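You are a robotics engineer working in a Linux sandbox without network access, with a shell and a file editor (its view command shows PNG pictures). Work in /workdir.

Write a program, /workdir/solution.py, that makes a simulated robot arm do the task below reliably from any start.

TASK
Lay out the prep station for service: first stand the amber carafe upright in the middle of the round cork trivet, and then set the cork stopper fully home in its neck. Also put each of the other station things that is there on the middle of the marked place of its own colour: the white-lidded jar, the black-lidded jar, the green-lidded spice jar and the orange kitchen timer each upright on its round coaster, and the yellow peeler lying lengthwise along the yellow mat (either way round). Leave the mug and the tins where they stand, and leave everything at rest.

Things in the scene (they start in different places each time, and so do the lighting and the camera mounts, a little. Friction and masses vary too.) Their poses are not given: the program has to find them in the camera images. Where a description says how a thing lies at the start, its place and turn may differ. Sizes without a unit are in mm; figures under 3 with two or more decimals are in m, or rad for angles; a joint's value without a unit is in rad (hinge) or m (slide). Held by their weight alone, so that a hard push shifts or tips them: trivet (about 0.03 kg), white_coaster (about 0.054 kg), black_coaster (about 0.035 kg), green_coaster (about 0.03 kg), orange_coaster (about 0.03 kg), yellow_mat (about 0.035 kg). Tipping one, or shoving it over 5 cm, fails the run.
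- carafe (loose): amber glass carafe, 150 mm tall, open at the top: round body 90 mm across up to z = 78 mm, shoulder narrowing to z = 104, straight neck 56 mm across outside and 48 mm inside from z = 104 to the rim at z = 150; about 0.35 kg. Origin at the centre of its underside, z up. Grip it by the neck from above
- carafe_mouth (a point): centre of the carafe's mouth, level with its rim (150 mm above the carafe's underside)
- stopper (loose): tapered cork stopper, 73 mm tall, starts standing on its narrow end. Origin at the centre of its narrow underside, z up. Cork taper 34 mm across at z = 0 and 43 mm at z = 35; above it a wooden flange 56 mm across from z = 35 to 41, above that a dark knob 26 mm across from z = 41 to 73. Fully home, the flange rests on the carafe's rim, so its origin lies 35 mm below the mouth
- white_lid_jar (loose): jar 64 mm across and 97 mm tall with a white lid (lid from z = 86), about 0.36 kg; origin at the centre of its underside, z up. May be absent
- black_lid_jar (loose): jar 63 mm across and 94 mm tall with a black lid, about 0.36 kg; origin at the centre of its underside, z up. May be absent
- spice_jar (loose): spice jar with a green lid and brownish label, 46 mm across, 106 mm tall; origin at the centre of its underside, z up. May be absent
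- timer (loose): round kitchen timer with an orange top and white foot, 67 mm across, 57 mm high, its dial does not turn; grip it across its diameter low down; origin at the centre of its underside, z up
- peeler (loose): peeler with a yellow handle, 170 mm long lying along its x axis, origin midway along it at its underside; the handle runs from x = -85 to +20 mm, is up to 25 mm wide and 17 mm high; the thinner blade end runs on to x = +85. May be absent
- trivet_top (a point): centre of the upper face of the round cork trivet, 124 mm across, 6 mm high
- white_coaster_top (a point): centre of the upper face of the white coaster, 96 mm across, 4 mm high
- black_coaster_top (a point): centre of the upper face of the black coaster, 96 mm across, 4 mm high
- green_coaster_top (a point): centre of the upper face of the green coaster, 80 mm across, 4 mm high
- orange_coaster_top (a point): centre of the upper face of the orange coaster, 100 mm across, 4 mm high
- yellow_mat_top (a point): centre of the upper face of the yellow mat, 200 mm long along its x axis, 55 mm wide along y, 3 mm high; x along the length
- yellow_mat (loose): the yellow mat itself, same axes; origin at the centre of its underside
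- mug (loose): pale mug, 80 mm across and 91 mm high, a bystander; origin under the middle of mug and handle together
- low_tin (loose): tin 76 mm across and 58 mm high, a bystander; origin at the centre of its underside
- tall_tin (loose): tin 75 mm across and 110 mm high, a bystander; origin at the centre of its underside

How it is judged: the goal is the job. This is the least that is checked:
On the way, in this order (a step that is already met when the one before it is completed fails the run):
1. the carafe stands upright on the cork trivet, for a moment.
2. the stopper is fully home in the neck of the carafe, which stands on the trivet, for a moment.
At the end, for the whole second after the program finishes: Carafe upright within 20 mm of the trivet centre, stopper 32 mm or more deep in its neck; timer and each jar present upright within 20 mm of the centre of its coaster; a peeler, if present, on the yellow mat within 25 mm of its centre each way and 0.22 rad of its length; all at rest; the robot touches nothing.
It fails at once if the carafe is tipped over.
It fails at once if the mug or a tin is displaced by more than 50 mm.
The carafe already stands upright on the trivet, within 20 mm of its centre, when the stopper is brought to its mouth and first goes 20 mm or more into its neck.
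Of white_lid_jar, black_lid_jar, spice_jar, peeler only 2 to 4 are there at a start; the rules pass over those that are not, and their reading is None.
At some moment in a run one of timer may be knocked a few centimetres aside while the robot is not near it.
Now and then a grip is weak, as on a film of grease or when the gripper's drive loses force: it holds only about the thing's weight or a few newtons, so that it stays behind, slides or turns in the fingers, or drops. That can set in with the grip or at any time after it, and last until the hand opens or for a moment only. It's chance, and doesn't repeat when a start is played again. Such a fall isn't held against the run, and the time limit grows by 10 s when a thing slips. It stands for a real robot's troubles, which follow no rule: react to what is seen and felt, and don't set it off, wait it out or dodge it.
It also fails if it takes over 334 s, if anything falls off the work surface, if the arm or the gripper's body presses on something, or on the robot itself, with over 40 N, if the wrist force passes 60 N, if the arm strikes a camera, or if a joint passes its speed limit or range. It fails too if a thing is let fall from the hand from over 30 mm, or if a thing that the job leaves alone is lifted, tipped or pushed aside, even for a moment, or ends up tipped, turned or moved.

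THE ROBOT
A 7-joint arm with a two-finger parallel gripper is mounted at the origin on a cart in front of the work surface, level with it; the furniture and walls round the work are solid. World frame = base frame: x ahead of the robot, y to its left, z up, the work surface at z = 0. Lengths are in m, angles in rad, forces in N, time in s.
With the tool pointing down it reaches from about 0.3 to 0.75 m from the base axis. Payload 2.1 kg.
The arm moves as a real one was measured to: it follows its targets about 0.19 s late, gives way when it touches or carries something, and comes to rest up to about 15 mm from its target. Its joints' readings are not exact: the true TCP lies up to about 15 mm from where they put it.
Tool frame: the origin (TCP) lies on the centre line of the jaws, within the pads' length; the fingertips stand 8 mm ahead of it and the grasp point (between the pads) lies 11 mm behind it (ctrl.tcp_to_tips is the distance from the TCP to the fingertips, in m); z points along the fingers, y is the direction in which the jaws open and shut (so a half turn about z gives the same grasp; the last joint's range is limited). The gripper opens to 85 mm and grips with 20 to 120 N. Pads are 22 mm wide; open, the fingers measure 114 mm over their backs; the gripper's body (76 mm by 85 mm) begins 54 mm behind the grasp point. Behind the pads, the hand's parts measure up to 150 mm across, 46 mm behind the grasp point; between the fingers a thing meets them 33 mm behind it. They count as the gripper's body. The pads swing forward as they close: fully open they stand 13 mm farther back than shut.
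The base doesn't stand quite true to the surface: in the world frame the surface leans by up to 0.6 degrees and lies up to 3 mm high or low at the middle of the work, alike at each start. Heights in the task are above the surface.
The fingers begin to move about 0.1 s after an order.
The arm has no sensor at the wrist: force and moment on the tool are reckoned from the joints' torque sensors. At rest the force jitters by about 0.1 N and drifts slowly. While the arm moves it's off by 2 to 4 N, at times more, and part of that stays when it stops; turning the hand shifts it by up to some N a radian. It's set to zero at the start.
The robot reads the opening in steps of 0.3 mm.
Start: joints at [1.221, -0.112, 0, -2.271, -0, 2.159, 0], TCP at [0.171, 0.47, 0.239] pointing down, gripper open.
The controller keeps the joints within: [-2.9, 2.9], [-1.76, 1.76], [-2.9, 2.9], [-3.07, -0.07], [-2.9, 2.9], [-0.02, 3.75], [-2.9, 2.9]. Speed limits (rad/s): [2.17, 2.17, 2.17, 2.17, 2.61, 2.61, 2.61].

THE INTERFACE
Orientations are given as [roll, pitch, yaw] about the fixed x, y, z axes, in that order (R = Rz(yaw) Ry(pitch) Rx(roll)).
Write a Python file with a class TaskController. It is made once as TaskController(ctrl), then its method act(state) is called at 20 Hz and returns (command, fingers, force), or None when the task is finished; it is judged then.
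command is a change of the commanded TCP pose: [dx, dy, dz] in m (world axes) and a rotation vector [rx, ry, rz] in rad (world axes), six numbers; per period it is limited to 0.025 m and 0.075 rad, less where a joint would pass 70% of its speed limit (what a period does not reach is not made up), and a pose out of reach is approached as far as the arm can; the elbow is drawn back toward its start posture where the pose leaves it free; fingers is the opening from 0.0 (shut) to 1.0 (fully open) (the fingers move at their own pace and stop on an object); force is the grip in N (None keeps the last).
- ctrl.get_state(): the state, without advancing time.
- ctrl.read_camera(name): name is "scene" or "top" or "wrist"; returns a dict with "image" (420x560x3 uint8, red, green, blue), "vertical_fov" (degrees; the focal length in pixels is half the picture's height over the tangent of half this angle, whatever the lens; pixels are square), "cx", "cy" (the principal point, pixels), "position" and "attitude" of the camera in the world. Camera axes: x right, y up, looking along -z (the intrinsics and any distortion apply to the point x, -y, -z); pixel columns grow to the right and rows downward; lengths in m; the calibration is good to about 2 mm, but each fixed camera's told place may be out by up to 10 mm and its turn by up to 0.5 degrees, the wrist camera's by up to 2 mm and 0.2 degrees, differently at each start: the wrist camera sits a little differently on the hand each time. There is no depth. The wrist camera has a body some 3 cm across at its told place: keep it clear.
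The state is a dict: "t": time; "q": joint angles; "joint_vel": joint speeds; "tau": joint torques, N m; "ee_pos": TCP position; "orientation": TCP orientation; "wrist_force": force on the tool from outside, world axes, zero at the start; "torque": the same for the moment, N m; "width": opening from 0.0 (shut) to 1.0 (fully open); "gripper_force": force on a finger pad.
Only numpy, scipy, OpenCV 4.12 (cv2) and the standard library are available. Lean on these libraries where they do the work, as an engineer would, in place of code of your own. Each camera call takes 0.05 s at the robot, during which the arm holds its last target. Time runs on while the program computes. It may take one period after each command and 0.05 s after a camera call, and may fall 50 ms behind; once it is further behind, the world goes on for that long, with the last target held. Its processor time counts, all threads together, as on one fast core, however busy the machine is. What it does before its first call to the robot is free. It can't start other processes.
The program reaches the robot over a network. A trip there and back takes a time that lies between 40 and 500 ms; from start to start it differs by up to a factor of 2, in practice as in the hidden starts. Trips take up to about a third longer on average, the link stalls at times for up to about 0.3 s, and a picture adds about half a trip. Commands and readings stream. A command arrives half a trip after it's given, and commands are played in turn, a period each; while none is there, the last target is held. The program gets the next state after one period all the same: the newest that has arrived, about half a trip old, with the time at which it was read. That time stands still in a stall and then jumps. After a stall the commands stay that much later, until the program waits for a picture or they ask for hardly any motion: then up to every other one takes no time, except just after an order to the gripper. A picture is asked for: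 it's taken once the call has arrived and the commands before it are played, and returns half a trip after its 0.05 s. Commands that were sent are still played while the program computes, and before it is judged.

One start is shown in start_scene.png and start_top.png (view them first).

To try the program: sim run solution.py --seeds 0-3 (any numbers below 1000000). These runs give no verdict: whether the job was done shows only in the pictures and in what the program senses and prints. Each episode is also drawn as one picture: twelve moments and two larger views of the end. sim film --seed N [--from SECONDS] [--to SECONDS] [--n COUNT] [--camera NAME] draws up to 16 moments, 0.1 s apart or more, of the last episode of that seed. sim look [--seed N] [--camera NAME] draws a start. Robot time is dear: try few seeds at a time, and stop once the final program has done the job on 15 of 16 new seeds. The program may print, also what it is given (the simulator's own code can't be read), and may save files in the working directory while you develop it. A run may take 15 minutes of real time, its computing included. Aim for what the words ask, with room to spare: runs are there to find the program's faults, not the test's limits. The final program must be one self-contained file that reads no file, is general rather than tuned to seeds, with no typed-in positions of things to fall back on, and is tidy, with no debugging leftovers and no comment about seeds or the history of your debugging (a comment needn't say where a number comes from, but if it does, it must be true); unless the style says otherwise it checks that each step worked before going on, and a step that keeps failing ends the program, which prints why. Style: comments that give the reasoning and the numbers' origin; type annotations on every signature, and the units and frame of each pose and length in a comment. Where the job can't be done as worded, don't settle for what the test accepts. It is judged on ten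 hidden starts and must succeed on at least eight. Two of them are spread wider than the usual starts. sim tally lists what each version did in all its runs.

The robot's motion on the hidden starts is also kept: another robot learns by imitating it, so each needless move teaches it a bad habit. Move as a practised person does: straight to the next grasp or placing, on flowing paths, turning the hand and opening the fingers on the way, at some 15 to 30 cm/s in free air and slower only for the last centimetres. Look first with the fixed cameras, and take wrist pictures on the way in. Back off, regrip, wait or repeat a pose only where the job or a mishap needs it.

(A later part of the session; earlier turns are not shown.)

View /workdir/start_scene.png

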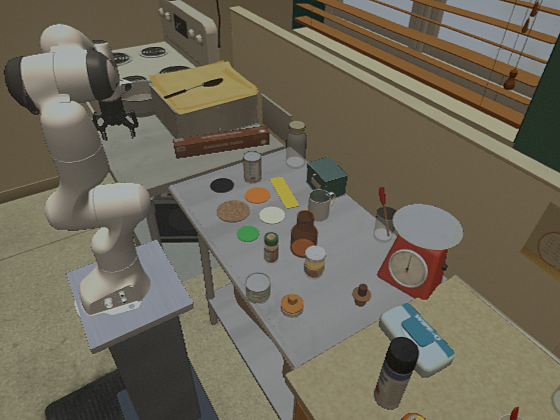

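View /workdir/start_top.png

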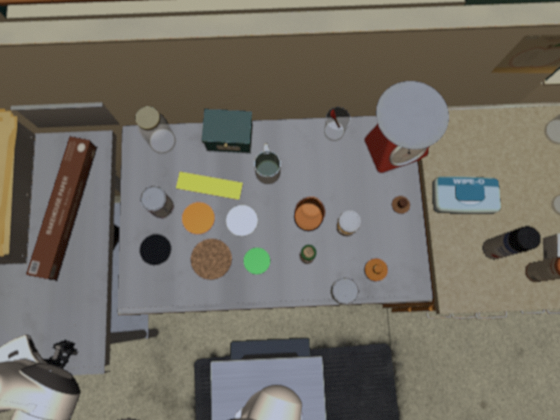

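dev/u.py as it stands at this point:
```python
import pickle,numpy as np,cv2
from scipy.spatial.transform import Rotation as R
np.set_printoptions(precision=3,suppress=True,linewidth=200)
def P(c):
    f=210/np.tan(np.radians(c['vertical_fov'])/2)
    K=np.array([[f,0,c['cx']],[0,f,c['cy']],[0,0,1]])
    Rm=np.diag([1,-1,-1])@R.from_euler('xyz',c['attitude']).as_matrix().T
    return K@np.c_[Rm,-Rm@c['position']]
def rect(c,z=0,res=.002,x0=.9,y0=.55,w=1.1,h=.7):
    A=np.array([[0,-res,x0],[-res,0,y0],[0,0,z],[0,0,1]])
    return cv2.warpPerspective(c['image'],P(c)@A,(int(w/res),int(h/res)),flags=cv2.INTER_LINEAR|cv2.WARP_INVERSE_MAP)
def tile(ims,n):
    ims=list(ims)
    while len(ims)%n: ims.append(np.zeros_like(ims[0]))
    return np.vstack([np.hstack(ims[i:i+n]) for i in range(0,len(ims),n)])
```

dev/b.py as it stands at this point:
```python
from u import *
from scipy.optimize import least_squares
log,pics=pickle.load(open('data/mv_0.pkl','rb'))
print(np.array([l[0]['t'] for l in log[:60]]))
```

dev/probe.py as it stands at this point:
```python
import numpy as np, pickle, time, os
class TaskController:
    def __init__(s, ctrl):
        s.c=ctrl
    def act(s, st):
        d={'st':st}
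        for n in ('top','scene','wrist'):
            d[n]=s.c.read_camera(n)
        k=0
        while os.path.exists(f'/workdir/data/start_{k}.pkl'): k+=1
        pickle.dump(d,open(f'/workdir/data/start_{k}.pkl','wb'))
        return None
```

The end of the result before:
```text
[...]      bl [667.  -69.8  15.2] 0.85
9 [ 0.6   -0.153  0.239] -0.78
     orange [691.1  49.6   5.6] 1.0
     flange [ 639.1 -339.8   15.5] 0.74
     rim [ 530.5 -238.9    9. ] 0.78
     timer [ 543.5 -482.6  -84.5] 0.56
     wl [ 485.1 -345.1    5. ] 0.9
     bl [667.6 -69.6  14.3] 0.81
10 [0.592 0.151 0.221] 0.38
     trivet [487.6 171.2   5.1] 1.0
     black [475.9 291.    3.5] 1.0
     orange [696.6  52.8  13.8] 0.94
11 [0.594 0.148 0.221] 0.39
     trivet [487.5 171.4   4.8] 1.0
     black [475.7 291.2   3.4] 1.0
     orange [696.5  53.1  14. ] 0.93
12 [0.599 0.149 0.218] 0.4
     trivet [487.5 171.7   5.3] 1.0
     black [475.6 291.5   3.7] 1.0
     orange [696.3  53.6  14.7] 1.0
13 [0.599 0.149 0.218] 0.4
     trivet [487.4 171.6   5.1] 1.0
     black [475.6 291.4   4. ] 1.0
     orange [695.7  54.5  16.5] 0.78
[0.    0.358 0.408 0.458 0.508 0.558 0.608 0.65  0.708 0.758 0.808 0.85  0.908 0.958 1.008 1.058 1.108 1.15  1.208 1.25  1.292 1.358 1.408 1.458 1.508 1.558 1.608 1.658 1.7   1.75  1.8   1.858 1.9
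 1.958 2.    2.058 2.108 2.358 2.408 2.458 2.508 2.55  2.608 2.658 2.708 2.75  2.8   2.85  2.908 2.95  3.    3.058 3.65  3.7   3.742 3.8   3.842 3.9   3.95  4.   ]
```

```bash
cd /workdir; cat > dev/b.py <<'E'
from u import *
from scipy.optimize import least_squares
from scipy.signal import lfilter
log,pics=pickle.load(open('data/mv_0.pkl','rb'))
t=np.array([l[0]['t'] for l in log]);m=np.array([l[0]['ee_pos'] for l in log]);c=np.array([l[1] for l in log])
tc=t.copy()
for p in pics:
    k=p['k']
    if k+1<len(t): tc[k]=t[k+1]-.05
T=np.arange(0,t[-1]+1,.005);C=c[np.clip(np.searchsorted(tc,T,'right')-1,0,None)]
def model(x):
    y=C-C[0]
    for tau in x[1:]:
        a=np.exp(-.005/tau);y=lfilter([1-a],[1,-a],y,axis=0)
    return np.c_[[np.interp(t-x[0],T,y[:,i]) for i in range(3)]].T+C[0]
for x0 in ([.15,.1],[.15,.08,.05]):
    r=least_squares(lambda x:(model(x)-m).ravel(),x0,bounds=(0.005,1));print(r.x,np.std(r.fun))
e=(m-model(r.x))*1e3
im=np.full((600,1700,3),255,'u1')
for y in range(-15,16,5): cv2.line(im,(0,300-y*18),(1700,300-y*18),(200,200,200))
for i,col in enumerate([(0,0,255),(0,160,0),(255,0,0)]):
    cv2.polylines(im,[np.c_[t*64,300-e[:,i]*18].astype('i4')],False,col,2)
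    cv2.polylines(im,[np.c_[t*64,300-np.gradient(m[:,i],t)*700].astype('i4')],False,col,1)
cv2.imwrite('m.png',im)
E
python3 dev/b.py
```

View /workdir/m.png

```text
[0.277 0.042] 0.0032204915919533117
[0.256 0.031 0.031] 0.0032161263233509837
numpy/lib/_function_base_impl.py:1309: RuntimeWarning: divide by zero encountered in divide
  a = -(dx2) / (dx1 * (dx1 + dx2))
numpy/lib/_function_base_impl.py:1310: RuntimeWarning: divide by zero encountered in divide
  b = (dx2 - dx1) / (dx1 * dx2)
numpy/lib/_function_base_impl.py:1311: RuntimeWarning: divide by zero encountered in divide
  c = dx1 / (dx2 * (dx1 + dx2))
numpy/lib/_function_base_impl.py:1317: RuntimeWarning: invalid value encountered in add
  out[tuple(slice1)] = a * f[tuple(slice2)] + b * f[tuple(slice3)] \
/workdir/dev/b.py:23: RuntimeWarning: invalid value encountered in cast
  cv2.polylines(im,[np.c_[t*64,300-np.gradient(m[:,i],t)*700].astype('i4')],False,col,1)
```

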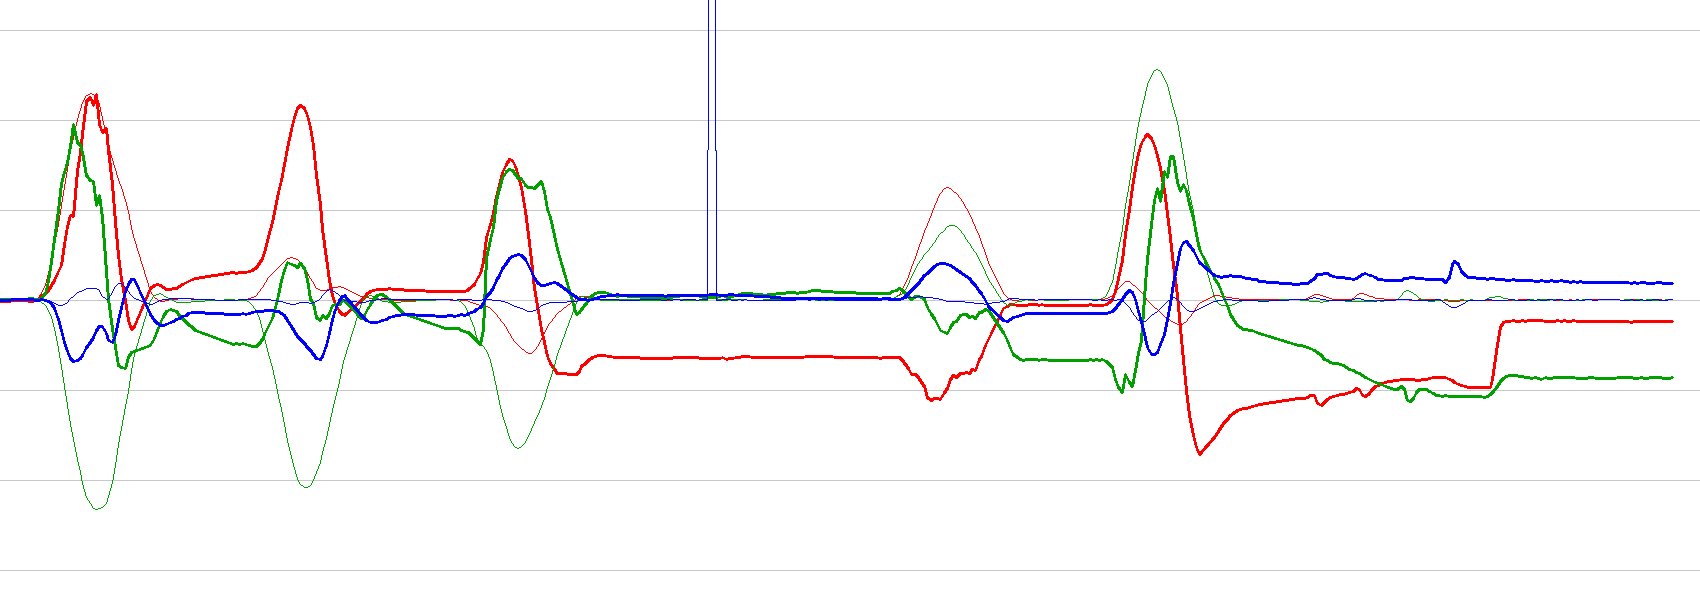

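```bash
cd /workdir; cat > dev/p1.py <<'E'
"""Lay out the prep station: carafe on the trivet, stopper in the carafe, the rest on their places.

The fixed cameras give a map good to about 2 cm.  One wrist picture on the way in to each grasp
and each placing corrects it.  The wrist camera's told pose comes from the same joint readings as
the TCP's, so their common error cancels.  Heights are settled by touch.

Units are m, rad, s and N.  Positions are in the world (base) frame unless a comment says "tool
frame".  A "pose" of a thing is [x, y, z of its underside, yaw]; a pose of the hand is [x, y, z of
the TCP, yaw of the tool's x axis] with the fingers pointing down.
"""
from __future__ import annotations

from collections import deque
from dataclasses import dataclass, field
from itertools import permutations
from typing import Any, Generator, Iterable, Sequence

import cv2
import numpy as np
from scipy import ndimage
from scipy.optimize import least_squares
from scipy.signal.windows import tukey
from scipy.spatial import cKDTree
from scipy.spatial.transform import Rotation

cv2.setNumThreads(1)  # All threads' time is charged, so more of them gain nothing.

Array = np.ndarray
Steps = Generator[None, None, Any]  # A stretch of the job; yields once per control period.


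class Mishap(Exception):
    """A step went wrong in a way that a fresh look and another try may mend."""


class GiveUp(Exception):
    """The job cannot be finished."""


def turn(angle: float | Array) -> Array:
    """Matrices (..., 2, 2) that turn a vector about z by `angle` (rad)."""
    c, s = np.cos(angle), np.sin(angle)
    return np.stack([np.stack([c, -s], -1), np.stack([s, c], -1)], -2)


def wrap(angle: float | Array, period: float = 2 * np.pi) -> float | Array:
    """The equivalent of `angle` (rad) nearest to zero."""
    return (angle + period / 2) % period - period / 2


# ------------------------------------------------------------------------------------ the things

@dataclass(frozen=True)
class Tint:
    """A range of colours, after dividing by the table's colour (so the table is S = 0, V = 1)."""
    hue: tuple[float, float] = (0, 360)  # degrees
    sat: tuple[float, float] = (0, 1)
    val: tuple[float, float] = (0, 9)

    def holds(self, hsv: Array) -> Array:
        low, high = np.transpose([self.hue, self.sat, self.val])
        return np.all((hsv >= low) & (hsv <= high), axis=-1)


# The ranges enclose, with some room, what the cameras showed under varied lighting.
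CORK = Tint((8, 48), (0.2, 0.8))
ORANGE = Tint((8, 45), (0.38, 1), (0.75, 9))
AMBER = Tint((3, 48), (0.22, 1))
YELLOW = Tint((39, 75), (0.35, 1), (0.7, 9))
GREEN = Tint((75, 175), (0.2, 1))
BLACK = Tint(val=(0, 0.55))
WHITE = Tint(sat=(0, 0.2), val=(1.06, 9))
STEEL = Tint(sat=(0, 0.18), val=(0.85, 9))
SHADED = Tint(sat=(0, 0.35), val=(0.2, 0.95))


def circle(z: float, radius: float) -> Array:
    """Outline points of a level circle: rows [x, y, z, tangent x, tangent y], thing's frame, m."""
    a = np.linspace(0, 2 * np.pi, 64, endpoint=False)
    return np.c_[radius * np.cos(a), radius * np.sin(a), np.full_like(a, z), -np.sin(a), np.cos(a)]


def polygon(corners: Sequence[tuple[float, float, float]]) -> Array:
    """Outline points, as for circle(), of a shape given by its corners on the +y side (m)."""
    half = np.array(corners)
    loop = np.vstack([half, half[::-1] * [1, -1, 1], half[:1]])
    rows = []
    for a, b in zip(loop[:-1], loop[1:]):
        length = np.linalg.norm((b - a)[:2])
        for u in np.linspace(0, 1, int(length / 0.003) + 2)[1:-1]:
            rows.append(np.r_[a + u * (b - a), (b - a)[:2] / length])
    return np.array(rows)


@dataclass(frozen=True, eq=False)
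class Kind:
    """What is known of a thing beforehand.  Lengths in m, in the thing's own frame."""
    name: str
    outline: Array                         # edges seen from above
    tint: Tint                             # its colour from above, on the ring `patch`
    patch: tuple[float, float, float]      # z, inner radius, outer radius
    bulk: tuple[tuple[float, float, float], ...]  # upright cylinders (x, radius, top) enclosing it
    place: str | None = None               # where it is to go
    grip_z: float = 0.0                    # height of the TCP when gripping
    grip_x: float = 0.0                    # where along it the TCP goes
    grip_width: float = 0.0
    optional: bool = False
    long: bool = False                     # its yaw matters

    @property
    def height(self) -> float:
        return max(top for _, _, top in self.bulk)

    @property
    def flat(self) -> bool:
        return self.height < 0.01


def disc(name: str, radius: float, height: float, tint: Tint, **more: Any) -> Kind:
    """A plain upright cylinder (m)."""
    return Kind(name, circle(height, radius), tint, (height, 0, 0.85 * radius),
                ((0, radius, height),), **more)


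# Sizes are the task's, except the timer's body, the lids' edges, the peeler's taper and the scale,
# which were measured in pictures.  Tall things are gripped 30 mm below their top: most of the
# 37 mm pads then bears, and the top stays clear of the linkage, 44 mm behind the TCP.
# The survey goes through the list in order: the most distinctive things claim their spots first.
KINDS = (
    disc("trivet", 0.062, 0.006, CORK),
    disc("orange coaster", 0.050, 0.004, ORANGE),
    disc("black coaster", 0.048, 0.004, BLACK),
    disc("white coaster", 0.048, 0.004, WHITE),
    disc("green coaster", 0.040, 0.004, GREEN),
    Kind("yellow mat", polygon([(-0.1, 0.0275, 0.003), (0.1, 0.0275, 0.003)]), YELLOW,
         (0.003, 0, 0.02), tuple((x, 0.032, 0.003) for x in (-0.075, -0.025, 0.025, 0.075)), long=True),
    disc("scale", 0.100, 0.225, STEEL, optional=True),
    Kind("carafe", np.vstack([circle(0.150, 0.028), circle(0.150, 0.024), circle(0.078, 0.045),
                              circle(0.0, 0.045)]),
         AMBER, (0.06, 0, 0.04), ((0, 0.045, 0.085), (0, 0.038, 0.104), (0, 0.028, 0.150)),
         place="trivet", grip_z=0.121, grip_width=0.056),
    Kind("timer", circle(0.030, 0.0335), ORANGE, (0.030, 0.017, 0.028),
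         ((0, 0.0335, 0.034), (0, 0.016, 0.057)),
         place="orange coaster", grip_z=0.016, grip_width=0.067),
    Kind("stopper", np.vstack([circle(0.041, 0.028), circle(0.073, 0.013)]), AMBER,
         (0.041, 0.014, 0.024), ((0, 0.028, 0.041), (0, 0.013, 0.073)),
         place="carafe", grip_z=0.054, grip_width=0.026),
    Kind("mug", circle(0.091, 0.039), SHADED, (0.091, 0, 0.028), ((0, 0.042, 0.091),), optional=True),
    Kind("black-lidded jar", circle(0.091, 0.031), BLACK, (0.094, 0, 0.025), ((0, 0.032, 0.094),),
         place="black coaster", grip_z=0.064, grip_width=0.063, optional=True),
    Kind("spice jar", circle(0.104, 0.023), GREEN, (0.106, 0.017, 0.021), ((0, 0.023, 0.106),),
         place="green coaster", grip_z=0.076, grip_width=0.046, optional=True),
    Kind("white-lidded jar", circle(0.094, 0.032), WHITE, (0.097, 0, 0.025), ((0, 0.032, 0.097),),
         place="white coaster", grip_z=0.067, grip_width=0.064, optional=True),
    disc("low tin", 0.038, 0.058, STEEL, optional=True),
    disc("tall tin", 0.0375, 0.110, STEEL, optional=True),
    Kind("peeler", polygon([(-0.085, 0.006, 0.009), (-0.076, 0.0115, 0.009), (-0.045, 0.0125, 0.009),
                            (0.02, 0.007, 0.009), (0.072, 0.006, 0.009), (0.085, 0.001, 0.009)]),
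         YELLOW, (0.012, 0, 0.005), tuple((x, 0.018, 0.017) for x in np.linspace(-0.07, 0.07, 5)),
         place="yellow mat", grip_z=0.011, grip_x=-0.028, grip_width=0.023, optional=True, long=True),
)
HANDLE_X = -0.0325   # middle of the peeler's yellow handle along its x axis, m
STOPPER_DEPTH = 0.035  # of its underside below the carafe's mouth when fully home, m


def placed(points: Array, pose: Array) -> Array:
    """World positions (m) of `points` (..., 3; thing's frame) of a thing at `pose`."""
    xy = points[..., :2] @ turn(pose[3]).T + pose[:2]
    return np.concatenate([xy, points[..., 2:3] + pose[2]], axis=-1)


def cylinders(kind: Kind, pose: Array) -> Array:
    """The thing's bulk as rows [x, y, radius, bottom, top], world frame, m."""
    x, radius, top = np.transpose(kind.bulk)
    tops = placed(np.c_[x, 0 * x, top], pose)
    return np.c_[tops[:, :2], radius, np.full(len(x), pose[2]), tops[:, 2]]


# ---------------------------------------------------------------------------------------- seeing

@dataclass(frozen=True)
class Window:
    """A level grid: rows run along world x and columns along world y."""
    centre: Array               # world xy, m
    half: tuple[float, float]   # half its extent in x and y, m
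    step: float                 # m

    @property
    def shape(self) -> tuple[int, int]:
        return 2 * int(self.half[0] / self.step) + 1, 2 * int(self.half[1] / self.step) + 1

    def world(self, cells: Array) -> Array:
        """World xy (m) of (row, column) pairs."""
        return self.centre + (cells - np.array(self.shape) // 2) * self.step

    def cells(self, xy: Array) -> Array:
        """Nearest (row, column) of world xy (m)."""
        return np.rint((xy - self.centre) / self.step).astype(int) + np.array(self.shape) // 2


WORK_AREA = Window(np.array([0.57, 0.0]), (0.33, 0.55), 0.002)  # the arm's reach and a margin


@dataclass
class Sighting:
    pose: Array     # world frame, m and rad
    support: float  # share of the outline in view that was found in the picture
    in_view: float  # share of the outline that was in view


class View:
    """One calibrated picture, reduced to table-relative colours and oriented edge points."""

    def __init__(self, shot: dict[str, Any], edge_level: float, table_rgb: Array | None = None) -> None:
        self.image = shot["image"]
        focal = self.image.shape[0] / 2 / np.tan(np.radians(shot["vertical_fov"]) / 2)
        lens = np.array([[focal, 0, -shot["cx"]], [0, -focal, -shot["cy"]], [0, 0, -1]])
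        self.eye = np.asarray(shot["position"], float)  # world, m
        self.attitude = Rotation.from_euler("xyz", shot["attitude"])
        self.matrix = lens @ self.attitude.as_matrix().T
        self.open = np.ones(self.image.shape[:2], np.uint8)  # 0 where something known is in the way
        self.table_rgb = self._table_colour() if table_rgb is None else table_rgb
        self.edges, self.tangents = self._edge_points(edge_level)

    def _table_colour(self) -> Array:
        """Most of the work area is bare table, so its median is the table's colour."""
        rgb = self._plan(Window(WORK_AREA.centre, (0.24, 0.42), 0.008), 0.0).reshape(-1, 3)
        return np.median(rgb[rgb.min(axis=1) > 50], axis=0)  # without the black hand and the unseen

    def _edge_points(self, level: float) -> tuple[Array, Array]:
        """Canny edges to a fraction of a pixel: positions (u, v) and unit tangents."""
        smooth = cv2.GaussianBlur(self.image, (0, 0), 0.7)
        du, dv = (cv2.Sobel(smooth, cv2.CV_16S, *order) for order in ((1, 0), (0, 1)))
        v, u = np.nonzero(cv2.Canny(du, dv, level, 2 * level, L2gradient=True)[1:-1, 1:-1])
        v, u = v + 1, u + 1
        channel = np.hypot(du[v, u], dv[v, u]).argmax(axis=1)
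        normal = np.c_[du[v, u, channel], dv[v, u, channel]].astype(float)
        normal /= np.linalg.norm(normal, axis=1, keepdims=True)
        su, sv = np.rint(normal).astype(int).T
        back, here, fore = (np.hypot(du[v + k * sv, u + k * su, channel], dv[v + k * sv, u + k * su, channel])
                            for k in (-1, 0, 1))
        peak = np.clip((fore - back) / np.maximum(4 * here - 2 * back - 2 * fore, 1e-3), -0.5, 0.5)
        return np.c_[u + peak * su, v + peak * sv], normal[:, ::-1] * [-1, 1]

    def project(self, points: Array) -> Array:
        """Pixels (u, v) of world points (..., 3), m."""
        rays = (points - self.eye) @ self.matrix.T
        return rays[..., :2] / np.maximum(rays[..., 2:], 1e-3)

    def cast(self, pixels: Array, z: float) -> Array:
        """World xy (m) where the pixels' rays meet the level `z` (m)."""
        rays = np.c_[pixels, np.ones(len(pixels))] @ np.linalg.inv(self.matrix).T
        return self.eye[:2] + rays[:, :2] * (z - self.eye[2]) / np.minimum(rays[:, 2:], -1e-3)

    def _plan(self, window: Window, z: float, image: Array | None = None) -> Array:
        """The picture (or a mask of its size) resampled on `window` at height `z` (m)."""
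        corner = np.r_[window.world(np.zeros(2)), z] - self.eye
        grid = np.c_[[0, window.step, 0], [window.step, 0, 0], corner]
        return cv2.warpPerspective(self.image if image is None else image, self.matrix @ grid,
                                   window.shape[::-1], flags=cv2.INTER_LINEAR | cv2.WARP_INVERSE_MAP)

    def _hsv(self, rgb: Array) -> Array:
        return cv2.cvtColor((rgb / self.table_rgb).astype(np.float32), cv2.COLOR_RGB2HSV)

    def colours(self, window: Window, z: float) -> tuple[Array, Array]:
        """Table-relative HSV on `window` at height `z` (m), and where it is in view."""
        return self._hsv(self._plan(window, z)), self._plan(window, z, self.open) > 0

    def hide(self, bodies: Iterable[Array], margin: float) -> None:
        """Ignore what the cylinders (see cylinders()), grown by `margin` (m), cover in the picture."""
        ring = circle(0, 1)[::4, :2]
        for x, y, radius, bottom, top in bodies:
            top = min(top + margin, self.eye[2] - 0.04)  # What is level with the lens is out of view.
            if bottom < top:
                rim = ring * (radius + margin) + [x, y]
                corners = np.vstack([np.c_[rim, np.full(len(rim), z)] for z in (bottom, top)])
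                pixels = np.clip(self.project(corners), -1e4, 1e4).astype(np.int32)
                cv2.fillConvexPoly(self.open, cv2.convexHull(pixels), 0)

    def sees(self, pixels: Array) -> Array:
        """Which of the pixels (u, v) lie in the picture and are not hidden."""
        return ndimage.map_coordinates(self.open, pixels.T[::-1], order=0) > 0

    def share(self, points: Array, tint: Tint) -> float:
        """Share of the world points (m) in view that show the tint."""
        pixels = self.project(points)
        u, v = np.rint(pixels[self.sees(pixels)]).astype(int).T
        return float(tint.holds(self._hsv(self.image[None, v, u])).mean()) if len(u) else 0.0

    def tint_share(self, kind: Kind, pose: Array) -> float:
        """How much of its own colour a thing at `pose` shows."""
        z, inner, outer = kind.patch
        points = np.vstack([circle(z, r)[::2, :3] for r in np.linspace(inner, outer, 5)[1:]])
        return self.share(placed(points + [HANDLE_X * (kind.name == "peeler"), 0, 0], pose), kind.tint)

    def round_candidates(self, kind: Kind, window: Window, base: float) -> list[Array]:
        """Poses in `window`, best first, where a round thing standing at height `base` (m) may be.

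        The edges, cast on the level of each of its circles, are correlated with that circle.
        Directions enter as doubled angles: either contrast counts, and clutter averages to zero.
        """
        radii = np.linalg.norm(kind.outline[:, :2], axis=1)
        border = int(radii.max() / window.step) + 4
        wide = Window(window.centre, tuple(h + border * window.step for h in window.half), window.step)
        keep = self.sees(self.edges)
        edges, tangents = self.edges[keep], self.tangents[keep]
        grid = np.mgrid[-border:border + 1, -border:border + 1] * window.step
        score = np.zeros(wide.shape, np.float32)
        for z, radius in np.unique(np.c_[kind.outline[:, 2], radii].round(5), axis=0):
            xy = self.cast(edges, base + z)
            cells = wide.cells(xy)
            inside = np.all((cells >= 0) & (cells < wide.shape), axis=1)
            along = (self.cast(edges[inside] + tangents[inside], base + z) - xy[inside]) @ [1, 1j]
            votes = np.zeros(wide.shape, np.complex64)
            np.add.at(votes, tuple(cells[inside].T), along ** 2 / np.abs(along))
            ring = np.exp(-0.5 * ((np.hypot(*grid) - radius) / (1.3 * window.step)) ** 2) / radius
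            ring = -ring * np.exp(2j * np.arctan2(grid[1], grid[0]))
            score += cv2.filter2D(votes.real.copy(), -1, ring.real) + cv2.filter2D(votes.imag.copy(), -1, ring.imag)
        peaks = np.argwhere((score == cv2.dilate(score, np.ones((9, 9)))) & (score > 0.35 * score.max()))
        spots = wide.world(peaks[np.argsort(-score[tuple(peaks.T)])])
        return [np.r_[xy, base, 0.0] for xy in spots if np.all(np.abs(xy - window.centre) <= window.half)]

    def long_candidates(self, kind: Kind, window: Window, base: float) -> list[Array]:
        """Poses near `window` where the mat or the peeler, at height `base` (m), may be."""
        wide = Window(window.centre, tuple(h + 0.11 for h in window.half), window.step)
        hsv, seen = self.colours(wide, base + kind.patch[0])
        yellow = cv2.morphologyEx((kind.tint.holds(hsv) & seen).astype(np.uint8), cv2.MORPH_OPEN, np.ones((3, 3)))
        poses = []
        for contour in cv2.findContours(yellow, cv2.RETR_EXTERNAL, cv2.CHAIN_APPROX_SIMPLE)[0]:
            centre, size, degrees = cv2.minAreaRect(wide.world(contour[:, 0, ::-1]).astype(np.float32))
            yaw = np.radians(degrees) + (np.pi / 2 if size[1] > size[0] else 0)
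            if kind.flat and max(size) > 0.14 and min(size) > 0.04:
                poses.append(np.r_[centre, base, yaw])
            elif not kind.flat and 0.06 < max(size) < 0.13 and 0.01 < min(size) < 0.036:
                # The blade may be at either end of the handle; the edges will tell.
                poses += [np.r_[centre - turn(a) @ [HANDLE_X, 0], base, a] for a in (yaw, yaw + np.pi)]
        return poses

    def fit(self, kind: Kind, guess: Array, z_doubt: float, reach: float = 4.0) -> Sighting:
        """Slide the outline from the pose `guess` onto edges up to `reach` pixels away.

        The height may give by about `z_doubt` (m) where the outline's apparent size calls for it.
        """
        points = kind.outline[:, :3]
        ahead = points + 1e-3 * np.c_[kind.outline[:, 3:], np.zeros(len(points))]
        pixels = self.project(placed(points, guess))
        visible = self.sees(pixels)
        near = np.all((self.edges > pixels.min(axis=0) - 20) & (self.edges < pixels.max(axis=0) + 20), axis=1)
        if visible.sum() < 8 or not near.any():
            return Sighting(guess, 0.0, float(visible.mean()))
        points, ahead, edges = points[visible], ahead[visible], self.edges[near]

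        def features(uv: Array, tangent: Array) -> Array:
            """Position and direction as one point, such that 15 degrees count as 1.5 pixels."""
            doubled = np.exp(2j * np.angle(tangent @ [1, 1j]))
            return np.c_[uv, 3 * doubled.real, 3 * doubled.imag]

        def pair(pose: Array, limit: float) -> tuple[Array, Array, Array]:
            uv = self.project(placed(points, pose))
            tangent = self.project(placed(ahead, pose)) - uv
            distance, index = tree.query(features(uv, tangent))
            normal = tangent[:, ::-1] * [-1, 1] / np.linalg.norm(tangent, axis=1, keepdims=True)
            return distance < limit, edges[index], normal

        def misses(pose: Array) -> Array:
            return ((self.project(placed(points, pose)) - match) * normal).sum(axis=1)[found]

        tree = cKDTree(features(edges, self.tangents[near]))
        # Edge errors run together along an outline, so the priors weigh as a few pixels' error.
        prior = 3.0 / np.array([0.05, 0.05, z_doubt, 1.0 if kind.long else 1e-4])
        pose = np.array(guess, float)
        for limit in np.geomspace(reach + 1, 2.0, 6):  # Gauss-Newton steps, pairing anew for each
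            found, match, normal = pair(pose, limit)
            miss = misses(pose)
            slopes = np.transpose([(misses(pose + 1e-5 * axis) - miss) / 1e-5 for axis in np.eye(4)])
            weight = 1 / np.sqrt(1 + (3 * miss / limit) ** 2)
            pose -= np.linalg.lstsq(np.vstack([slopes * weight[:, None], np.diag(prior)]),
                                    np.r_[miss * weight, prior * (pose - guess)], rcond=None)[0]
        found, match, normal = pair(pose, 2.0)
        return Sighting(pose, float((np.abs(misses(pose)) < 1.0).sum() / len(points)), float(visible.mean()))

    def search(self, kind: Kind, window: Window, base: float, z_doubt: float,
               taken: Sequence[Array] = (), tries: int = 6) -> list[Sighting]:
        """Sightings of the kind in `window`, best first, that don't overlap the `taken` cylinders."""
        poses = (self.long_candidates if kind.long else self.round_candidates)(kind, window, base)
        poses = [p for p in poses if all(np.hypot(*(p[:2] - c[:2])) > c[2] + 0.012 for c in taken)]
        poses = [p for p in poses[:40] if self.tint_share(kind, p) > 0.4]
        sightings = [self.fit(kind, p, z_doubt, 8.0 if kind.long else 4.0) for p in poses[:tries]]
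        return sorted(sightings, key=lambda s: -s.support * np.sqrt(s.in_view))
E
cat > dev/t1.py <<'E'
from u import *
from p1 import *
import time,sys
res={}
ims=[]
for k in range(24):
    d=pickle.load(open(f'data/start_{k}.pkl','rb'));t0=time.time();v=View(d['top'],7);sv=View(d['scene'],14)
    taken=[];im=cv2.resize(v.image,None,fx=2,fy=2)
    for kind in KINDS:
        ss=v.search(kind,WORK_AREA,0.,1e-4,taken)
        row=[(s.support,v.tint_share(kind,s.pose)) for s in ss[:2]]
        res.setdefault(kind.name,[]).append((k,row))
        if ss and ss[0].support>.45:
            if kind.name!='scale': taken+=list(cylinders(kind,ss[0].pose))
            for p in v.project(placed(kind.outline[:,:3],ss[0].pose)): cv2.circle(im,tuple((p*2+.5).astype(int)),0,(255,0,255))
            cv2.putText(im,kind.name[:7],tuple((p*2).astype(int)),0,.4,(0,255,255))
    ims.append(im[170:650,220:900])
print(time.time()-t0,len(v.edges))
for n,r in res.items():
    print(n);print('  '+' '.join(f"{k}:"+'/'.join(f'{a*100:.0f},{b*100:.0f}' for a,b in row) for k,row in r))
cv2.imwrite('m.png',tile(ims[9:21],3)[...,::-1])
E
python3 dev/t1.py
```

View /workdir/m.png

```text
0.7635338306427002 33501
trivet
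  0:100,100/39,80 1:100,100/42,80 2:100,100/39,77 3:100,100/45,73 4:100,100/50,76 5:100,100 6:100,100 7:100,100/41,77 8:100,100 9:95,100/48,58 10:100,100/47,79 11:100,100/45,76 12:100,100 13:100,100/45,81 14:100,100/47,79 15:100,100/39,80 16:100,100/44,79 17:100,100/39,78 18:100,100/39,80 19:100,100/36,78 20:98,100/42,77 21:100,100 22:98,100/45,75 23:100,100/38,78
orange coaster
  0:100,100/62,83 1:100,100 2:100,100/62,83 3:100,100/48,46 4:100,100/55,86 5:100,100/75,88 6:100,100/75,87 7:100,100/50,87 8:100,100/81,88 9:100,100/56,88 10:100,100/55,78 11:100,100/48,65 12:100,100/80,87 13:100,100/53,84 14:100,100/53,81 15:100,100/81,80 16:100,100/58,85 17:100,100/81,87 18:100,100/58,54 19:100,100/55,84 20:100,100 21:100,100/80,86 22:100,100/52,83 23:100,100
black coaster
  0:100,100/41,80 1:100,100/42,61 2:100,100/42,64 3:100,100 4:100,100 5:100,100/42,62 6:100,100 7:100,100/42,65 8:100,100/34,63 9:100,100 10:100,100/39,72 11:100,100 12:100,100/39,66 13:100,100 14:100,100/41,76 15:100,100/44,62 16:100,100/42,66 17:100,100/42,63 18:100,100/41,62 19:100,100/38,73 20:100,100 21:100,100/42,66 22:100,100/41,60 23:100,100
white coaster
  0:100,100/42,60 1:100,100/48,59 2:100,100/52,45 3:100,100/64,42 4:100,100/59,64 5:100,100/52,60 6:100,100/50,57 7:100,100/58,59 8:100,100/50,69 9:100,100/50,66 10:100,100/53,67 11:100,100/50,53 12:100,100/53,60 13:100,100/50,59 14:100,100/58,66 15:100,100/58,63 16:100,100/53,50 17:100,100/42,52 18:100,100/48,75 19:100,100/44,65 20:100,100/48,55 21:100,100/44,56 22:100,100/45,58 23:100,100/48,54
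green coaster
  0:100,100 1:100,100 2:100,100 3:100,100 4:100,100 5:100,100 6:100,100 7:100,100 8:100,100 9:100,100 10:100,100 11:100,100 12:100,100 13:100,100 14:100,100 15:100,100 16:100,100 17:100,100 18:100,100 19:100,100 20:100,100 21:100,100 22:100,100 23:100,100
yellow mat
  0:100,100 1:96,100 2:100,100 3:99,100 4:99,100 5:99,100 6:99,100 7:100,100 8:100,100 9:93,100 10:100,100 11:100,100 12:99,100 13:100,100 14:100,100 15:99,100 16:99,100 17:100,100 18:99,100 19:98,100 20:100,100 21:100,100 22:100,100 23:100,100
scale
  0:59,100/33,91 1:88,100/33,92 2:86,100/28,84 3:91,100/34,92 4:52,100/30,52 5:69,100/25,91 6:92,100 7:84,100 8:89,100/31,93 9:94,100 10:61,100/31,91 11:73,100/36,91 12:75,100 13:94,100 14:84,100/30,91 15:66,100/27,75 16:91,100 17:61,100/36,91 18:44,100/33,91 19:72,100/33,85 20:75,94/25,99 21:91,100 22:95,100 23:88,95/33,91
carafe
  0:60,100/29,91 1:64,100/26,60 2:68,100 3:62,100/40,96 4:62,100/36,100 5:67,100/29,59 6:68,100/38,41 7:68,100/25,49 8:55,100/20,59 9:67,100/27,44 10:64,100/34,95 11:63,100/32,100 12:64,100/28,43 13:62,100/26,61 14:66,100/37,98 15:68,100/17,57 16:65,100/36,98 17:63,100/29,48 18:60,100/33,98 19:64,100/39,86 20:61,96/32,48 21:64,100/36,42 22:63,100/30,49 23:67,100
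timer
  0:100,100 1:100,100 2:98,100 3:100,100 4:100,100 5:100,100 6:100,100 7:100,100 8:98,100 9:100,100 10:100,100/44,45 11:100,100 12:100,100 13:100,100/34,44 14:100,100 15:100,100 16:100,100/34,44 17:100,100 18:100,100 19:100,100 20:100,98 21:100,100/38,45 22:100,100 23:100,100
stopper
  0:70,100/56,80 1:77,100/58,77 2:76,100/57,82 3:98,100/57,81 4:100,100/56,79 5:84,100/56,80 6:76,100/69,40 7:93,100/57,80 8:71,100/69,45 9:90,100/55,81 10:92,100/56,81 11:99,100/56,80 12:84,99/58,81 13:80,99/55,80 14:70,100/56,80 15:80,100/56,80 16:100,100/56,81 17:100,99/57,81 18:100,99/57,82 19:71,100/56,80 20:100,98/60,76 21:88,100/56,80 22:100,99/64,96 23:85,100/57,76
mug
  0:75,100/59,100 1:83,100/59,98 2:89,100/58,100 3:81,100/62,71 4:77,100/59,100 5:75,100/59,99 6:81,100/59,99 7:77,100/62,100 8:81,100/61,100 9:83,100/61,98 10:78,100/59,99 11:81,100/59,100 12:75,100/59,100 13:84,100/59,78 14:83,100/59,98 15:83,100/62,100 16:72,100/61,100 17:83,100/61,99 18:86,100/59,99 19:83,100/61,98 20:75,100/62,69 21:86,100/59,100 22:78,100/58,97 23:66,100/64,62
black-lidded jar
  0:97,100/53,52 1:100,100/48,52 2:91,100/55,55 3:94,100/55,66 4:98,100/55,57 5:94,100/53,51 6:55,68/47,46 7:92,100/44,100 8:94,100/52,55 9:88,100/55,43 10:88,100/53,44 11:98,100/53,66 12:91,100/58,52 13:86,100/45,43 14:98,100/44,45 15:94,100/47,80 16:92,100/56,55 17:92,100/56,55 18:97,100/58,65 19:95,100/45,43 20:88,100/39,100 21:92,100/59,50 22:89,100/50,55 23:92,100
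spice jar
  0:44,80 1:81,81 2:83,90 3:94,84 4: 5: 6:61,73 7: 8:67,66 9: 10:92,81 11:95,90 12:88,85 13: 14:41,48 15:89,82 16: 17:95,84 18:88,80 19:92,88 20:36,59 21:83,85 22:86,85 23:98,86
white-lidded jar
  0:97,95/78,100 1:98,97/95,94 2:97,99/92,80 3:98,81/94,100 4:97,98/95,100 5:97,100/86,93 6:100,98/73,71 7:100,100/92,97 8:100,98/97,91 9:98,100/98,98 10:98,99/89,50 11:94,75/88,100 12:100,100/91,100 13:97,90/95,95 14:92,100/80,100 15:100,100/92,95 16:100,96/97,81 17:100,97/91,93 18:98,100/98,68 19:97,98/97,52 20:100,92/97,100 21:95,100/91,100 22:100,98/91,90 23:100,88/89,98
low tin
  0:84,99/72,100 1:88,98/70,100 2:78,97/70,98 3:75,98/72,100 4:73,99/67,100 5:81,99/73,95 6:86,99/67,100 7:83,100/73,100 8:77,100/77,98 9:83,98/81,92 10:78,98/67,100 11:81,99/78,100 12:77,100/75,100 13:91,91/86,99 14:88,99/72,100 15:77,100/73,100 16:80,97/70,99 17:75,99/67,98 18:94,100/69,100 19:91,99/69,46 20:91,92/66,100 21:94,100/80,91 22:73,100/70,95 23:80,100/73,100
tall tin
  0:77,98/53,45 1:78,99/59,43 2:78,95/55,85 3:83,95/64,89 4:75,97/59,90 5:83,98/52,85 6:78,98/39,93 7:77,98/44,85 8:83,99/67,91 9:77,99/67,92 10:72,99/53,71 11:88,100/50,45 12:78,99/47,48 13:77,99/45,91 14:61,100/56,45 15:72,99/53,45 16:78,95/59,90 17:73,95/53,85 18:83,94/55,86 19:66,98/59,46 20:70,100/58,92 21:73,91/72,95 22:83,97/62,39 23:83,100/80,41
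peeler
  0: 1:91,100/52,100 2:93,100/55,100 3: 4: 5:86,100/60,100 6:90,100/55,100 7:89,100/58,100 8: 9: 10:96,100/54,100 11:93,100/56,100 12:82,100/54,100 13:91,100/55,100 14: 15:92,100/51,100 16:89,100/53,100 17:90,100/51,100 18:94,100/46,100 19:89,100/48,100 20: 21: 22:84,100/54,100 23:91,100/53,100
```

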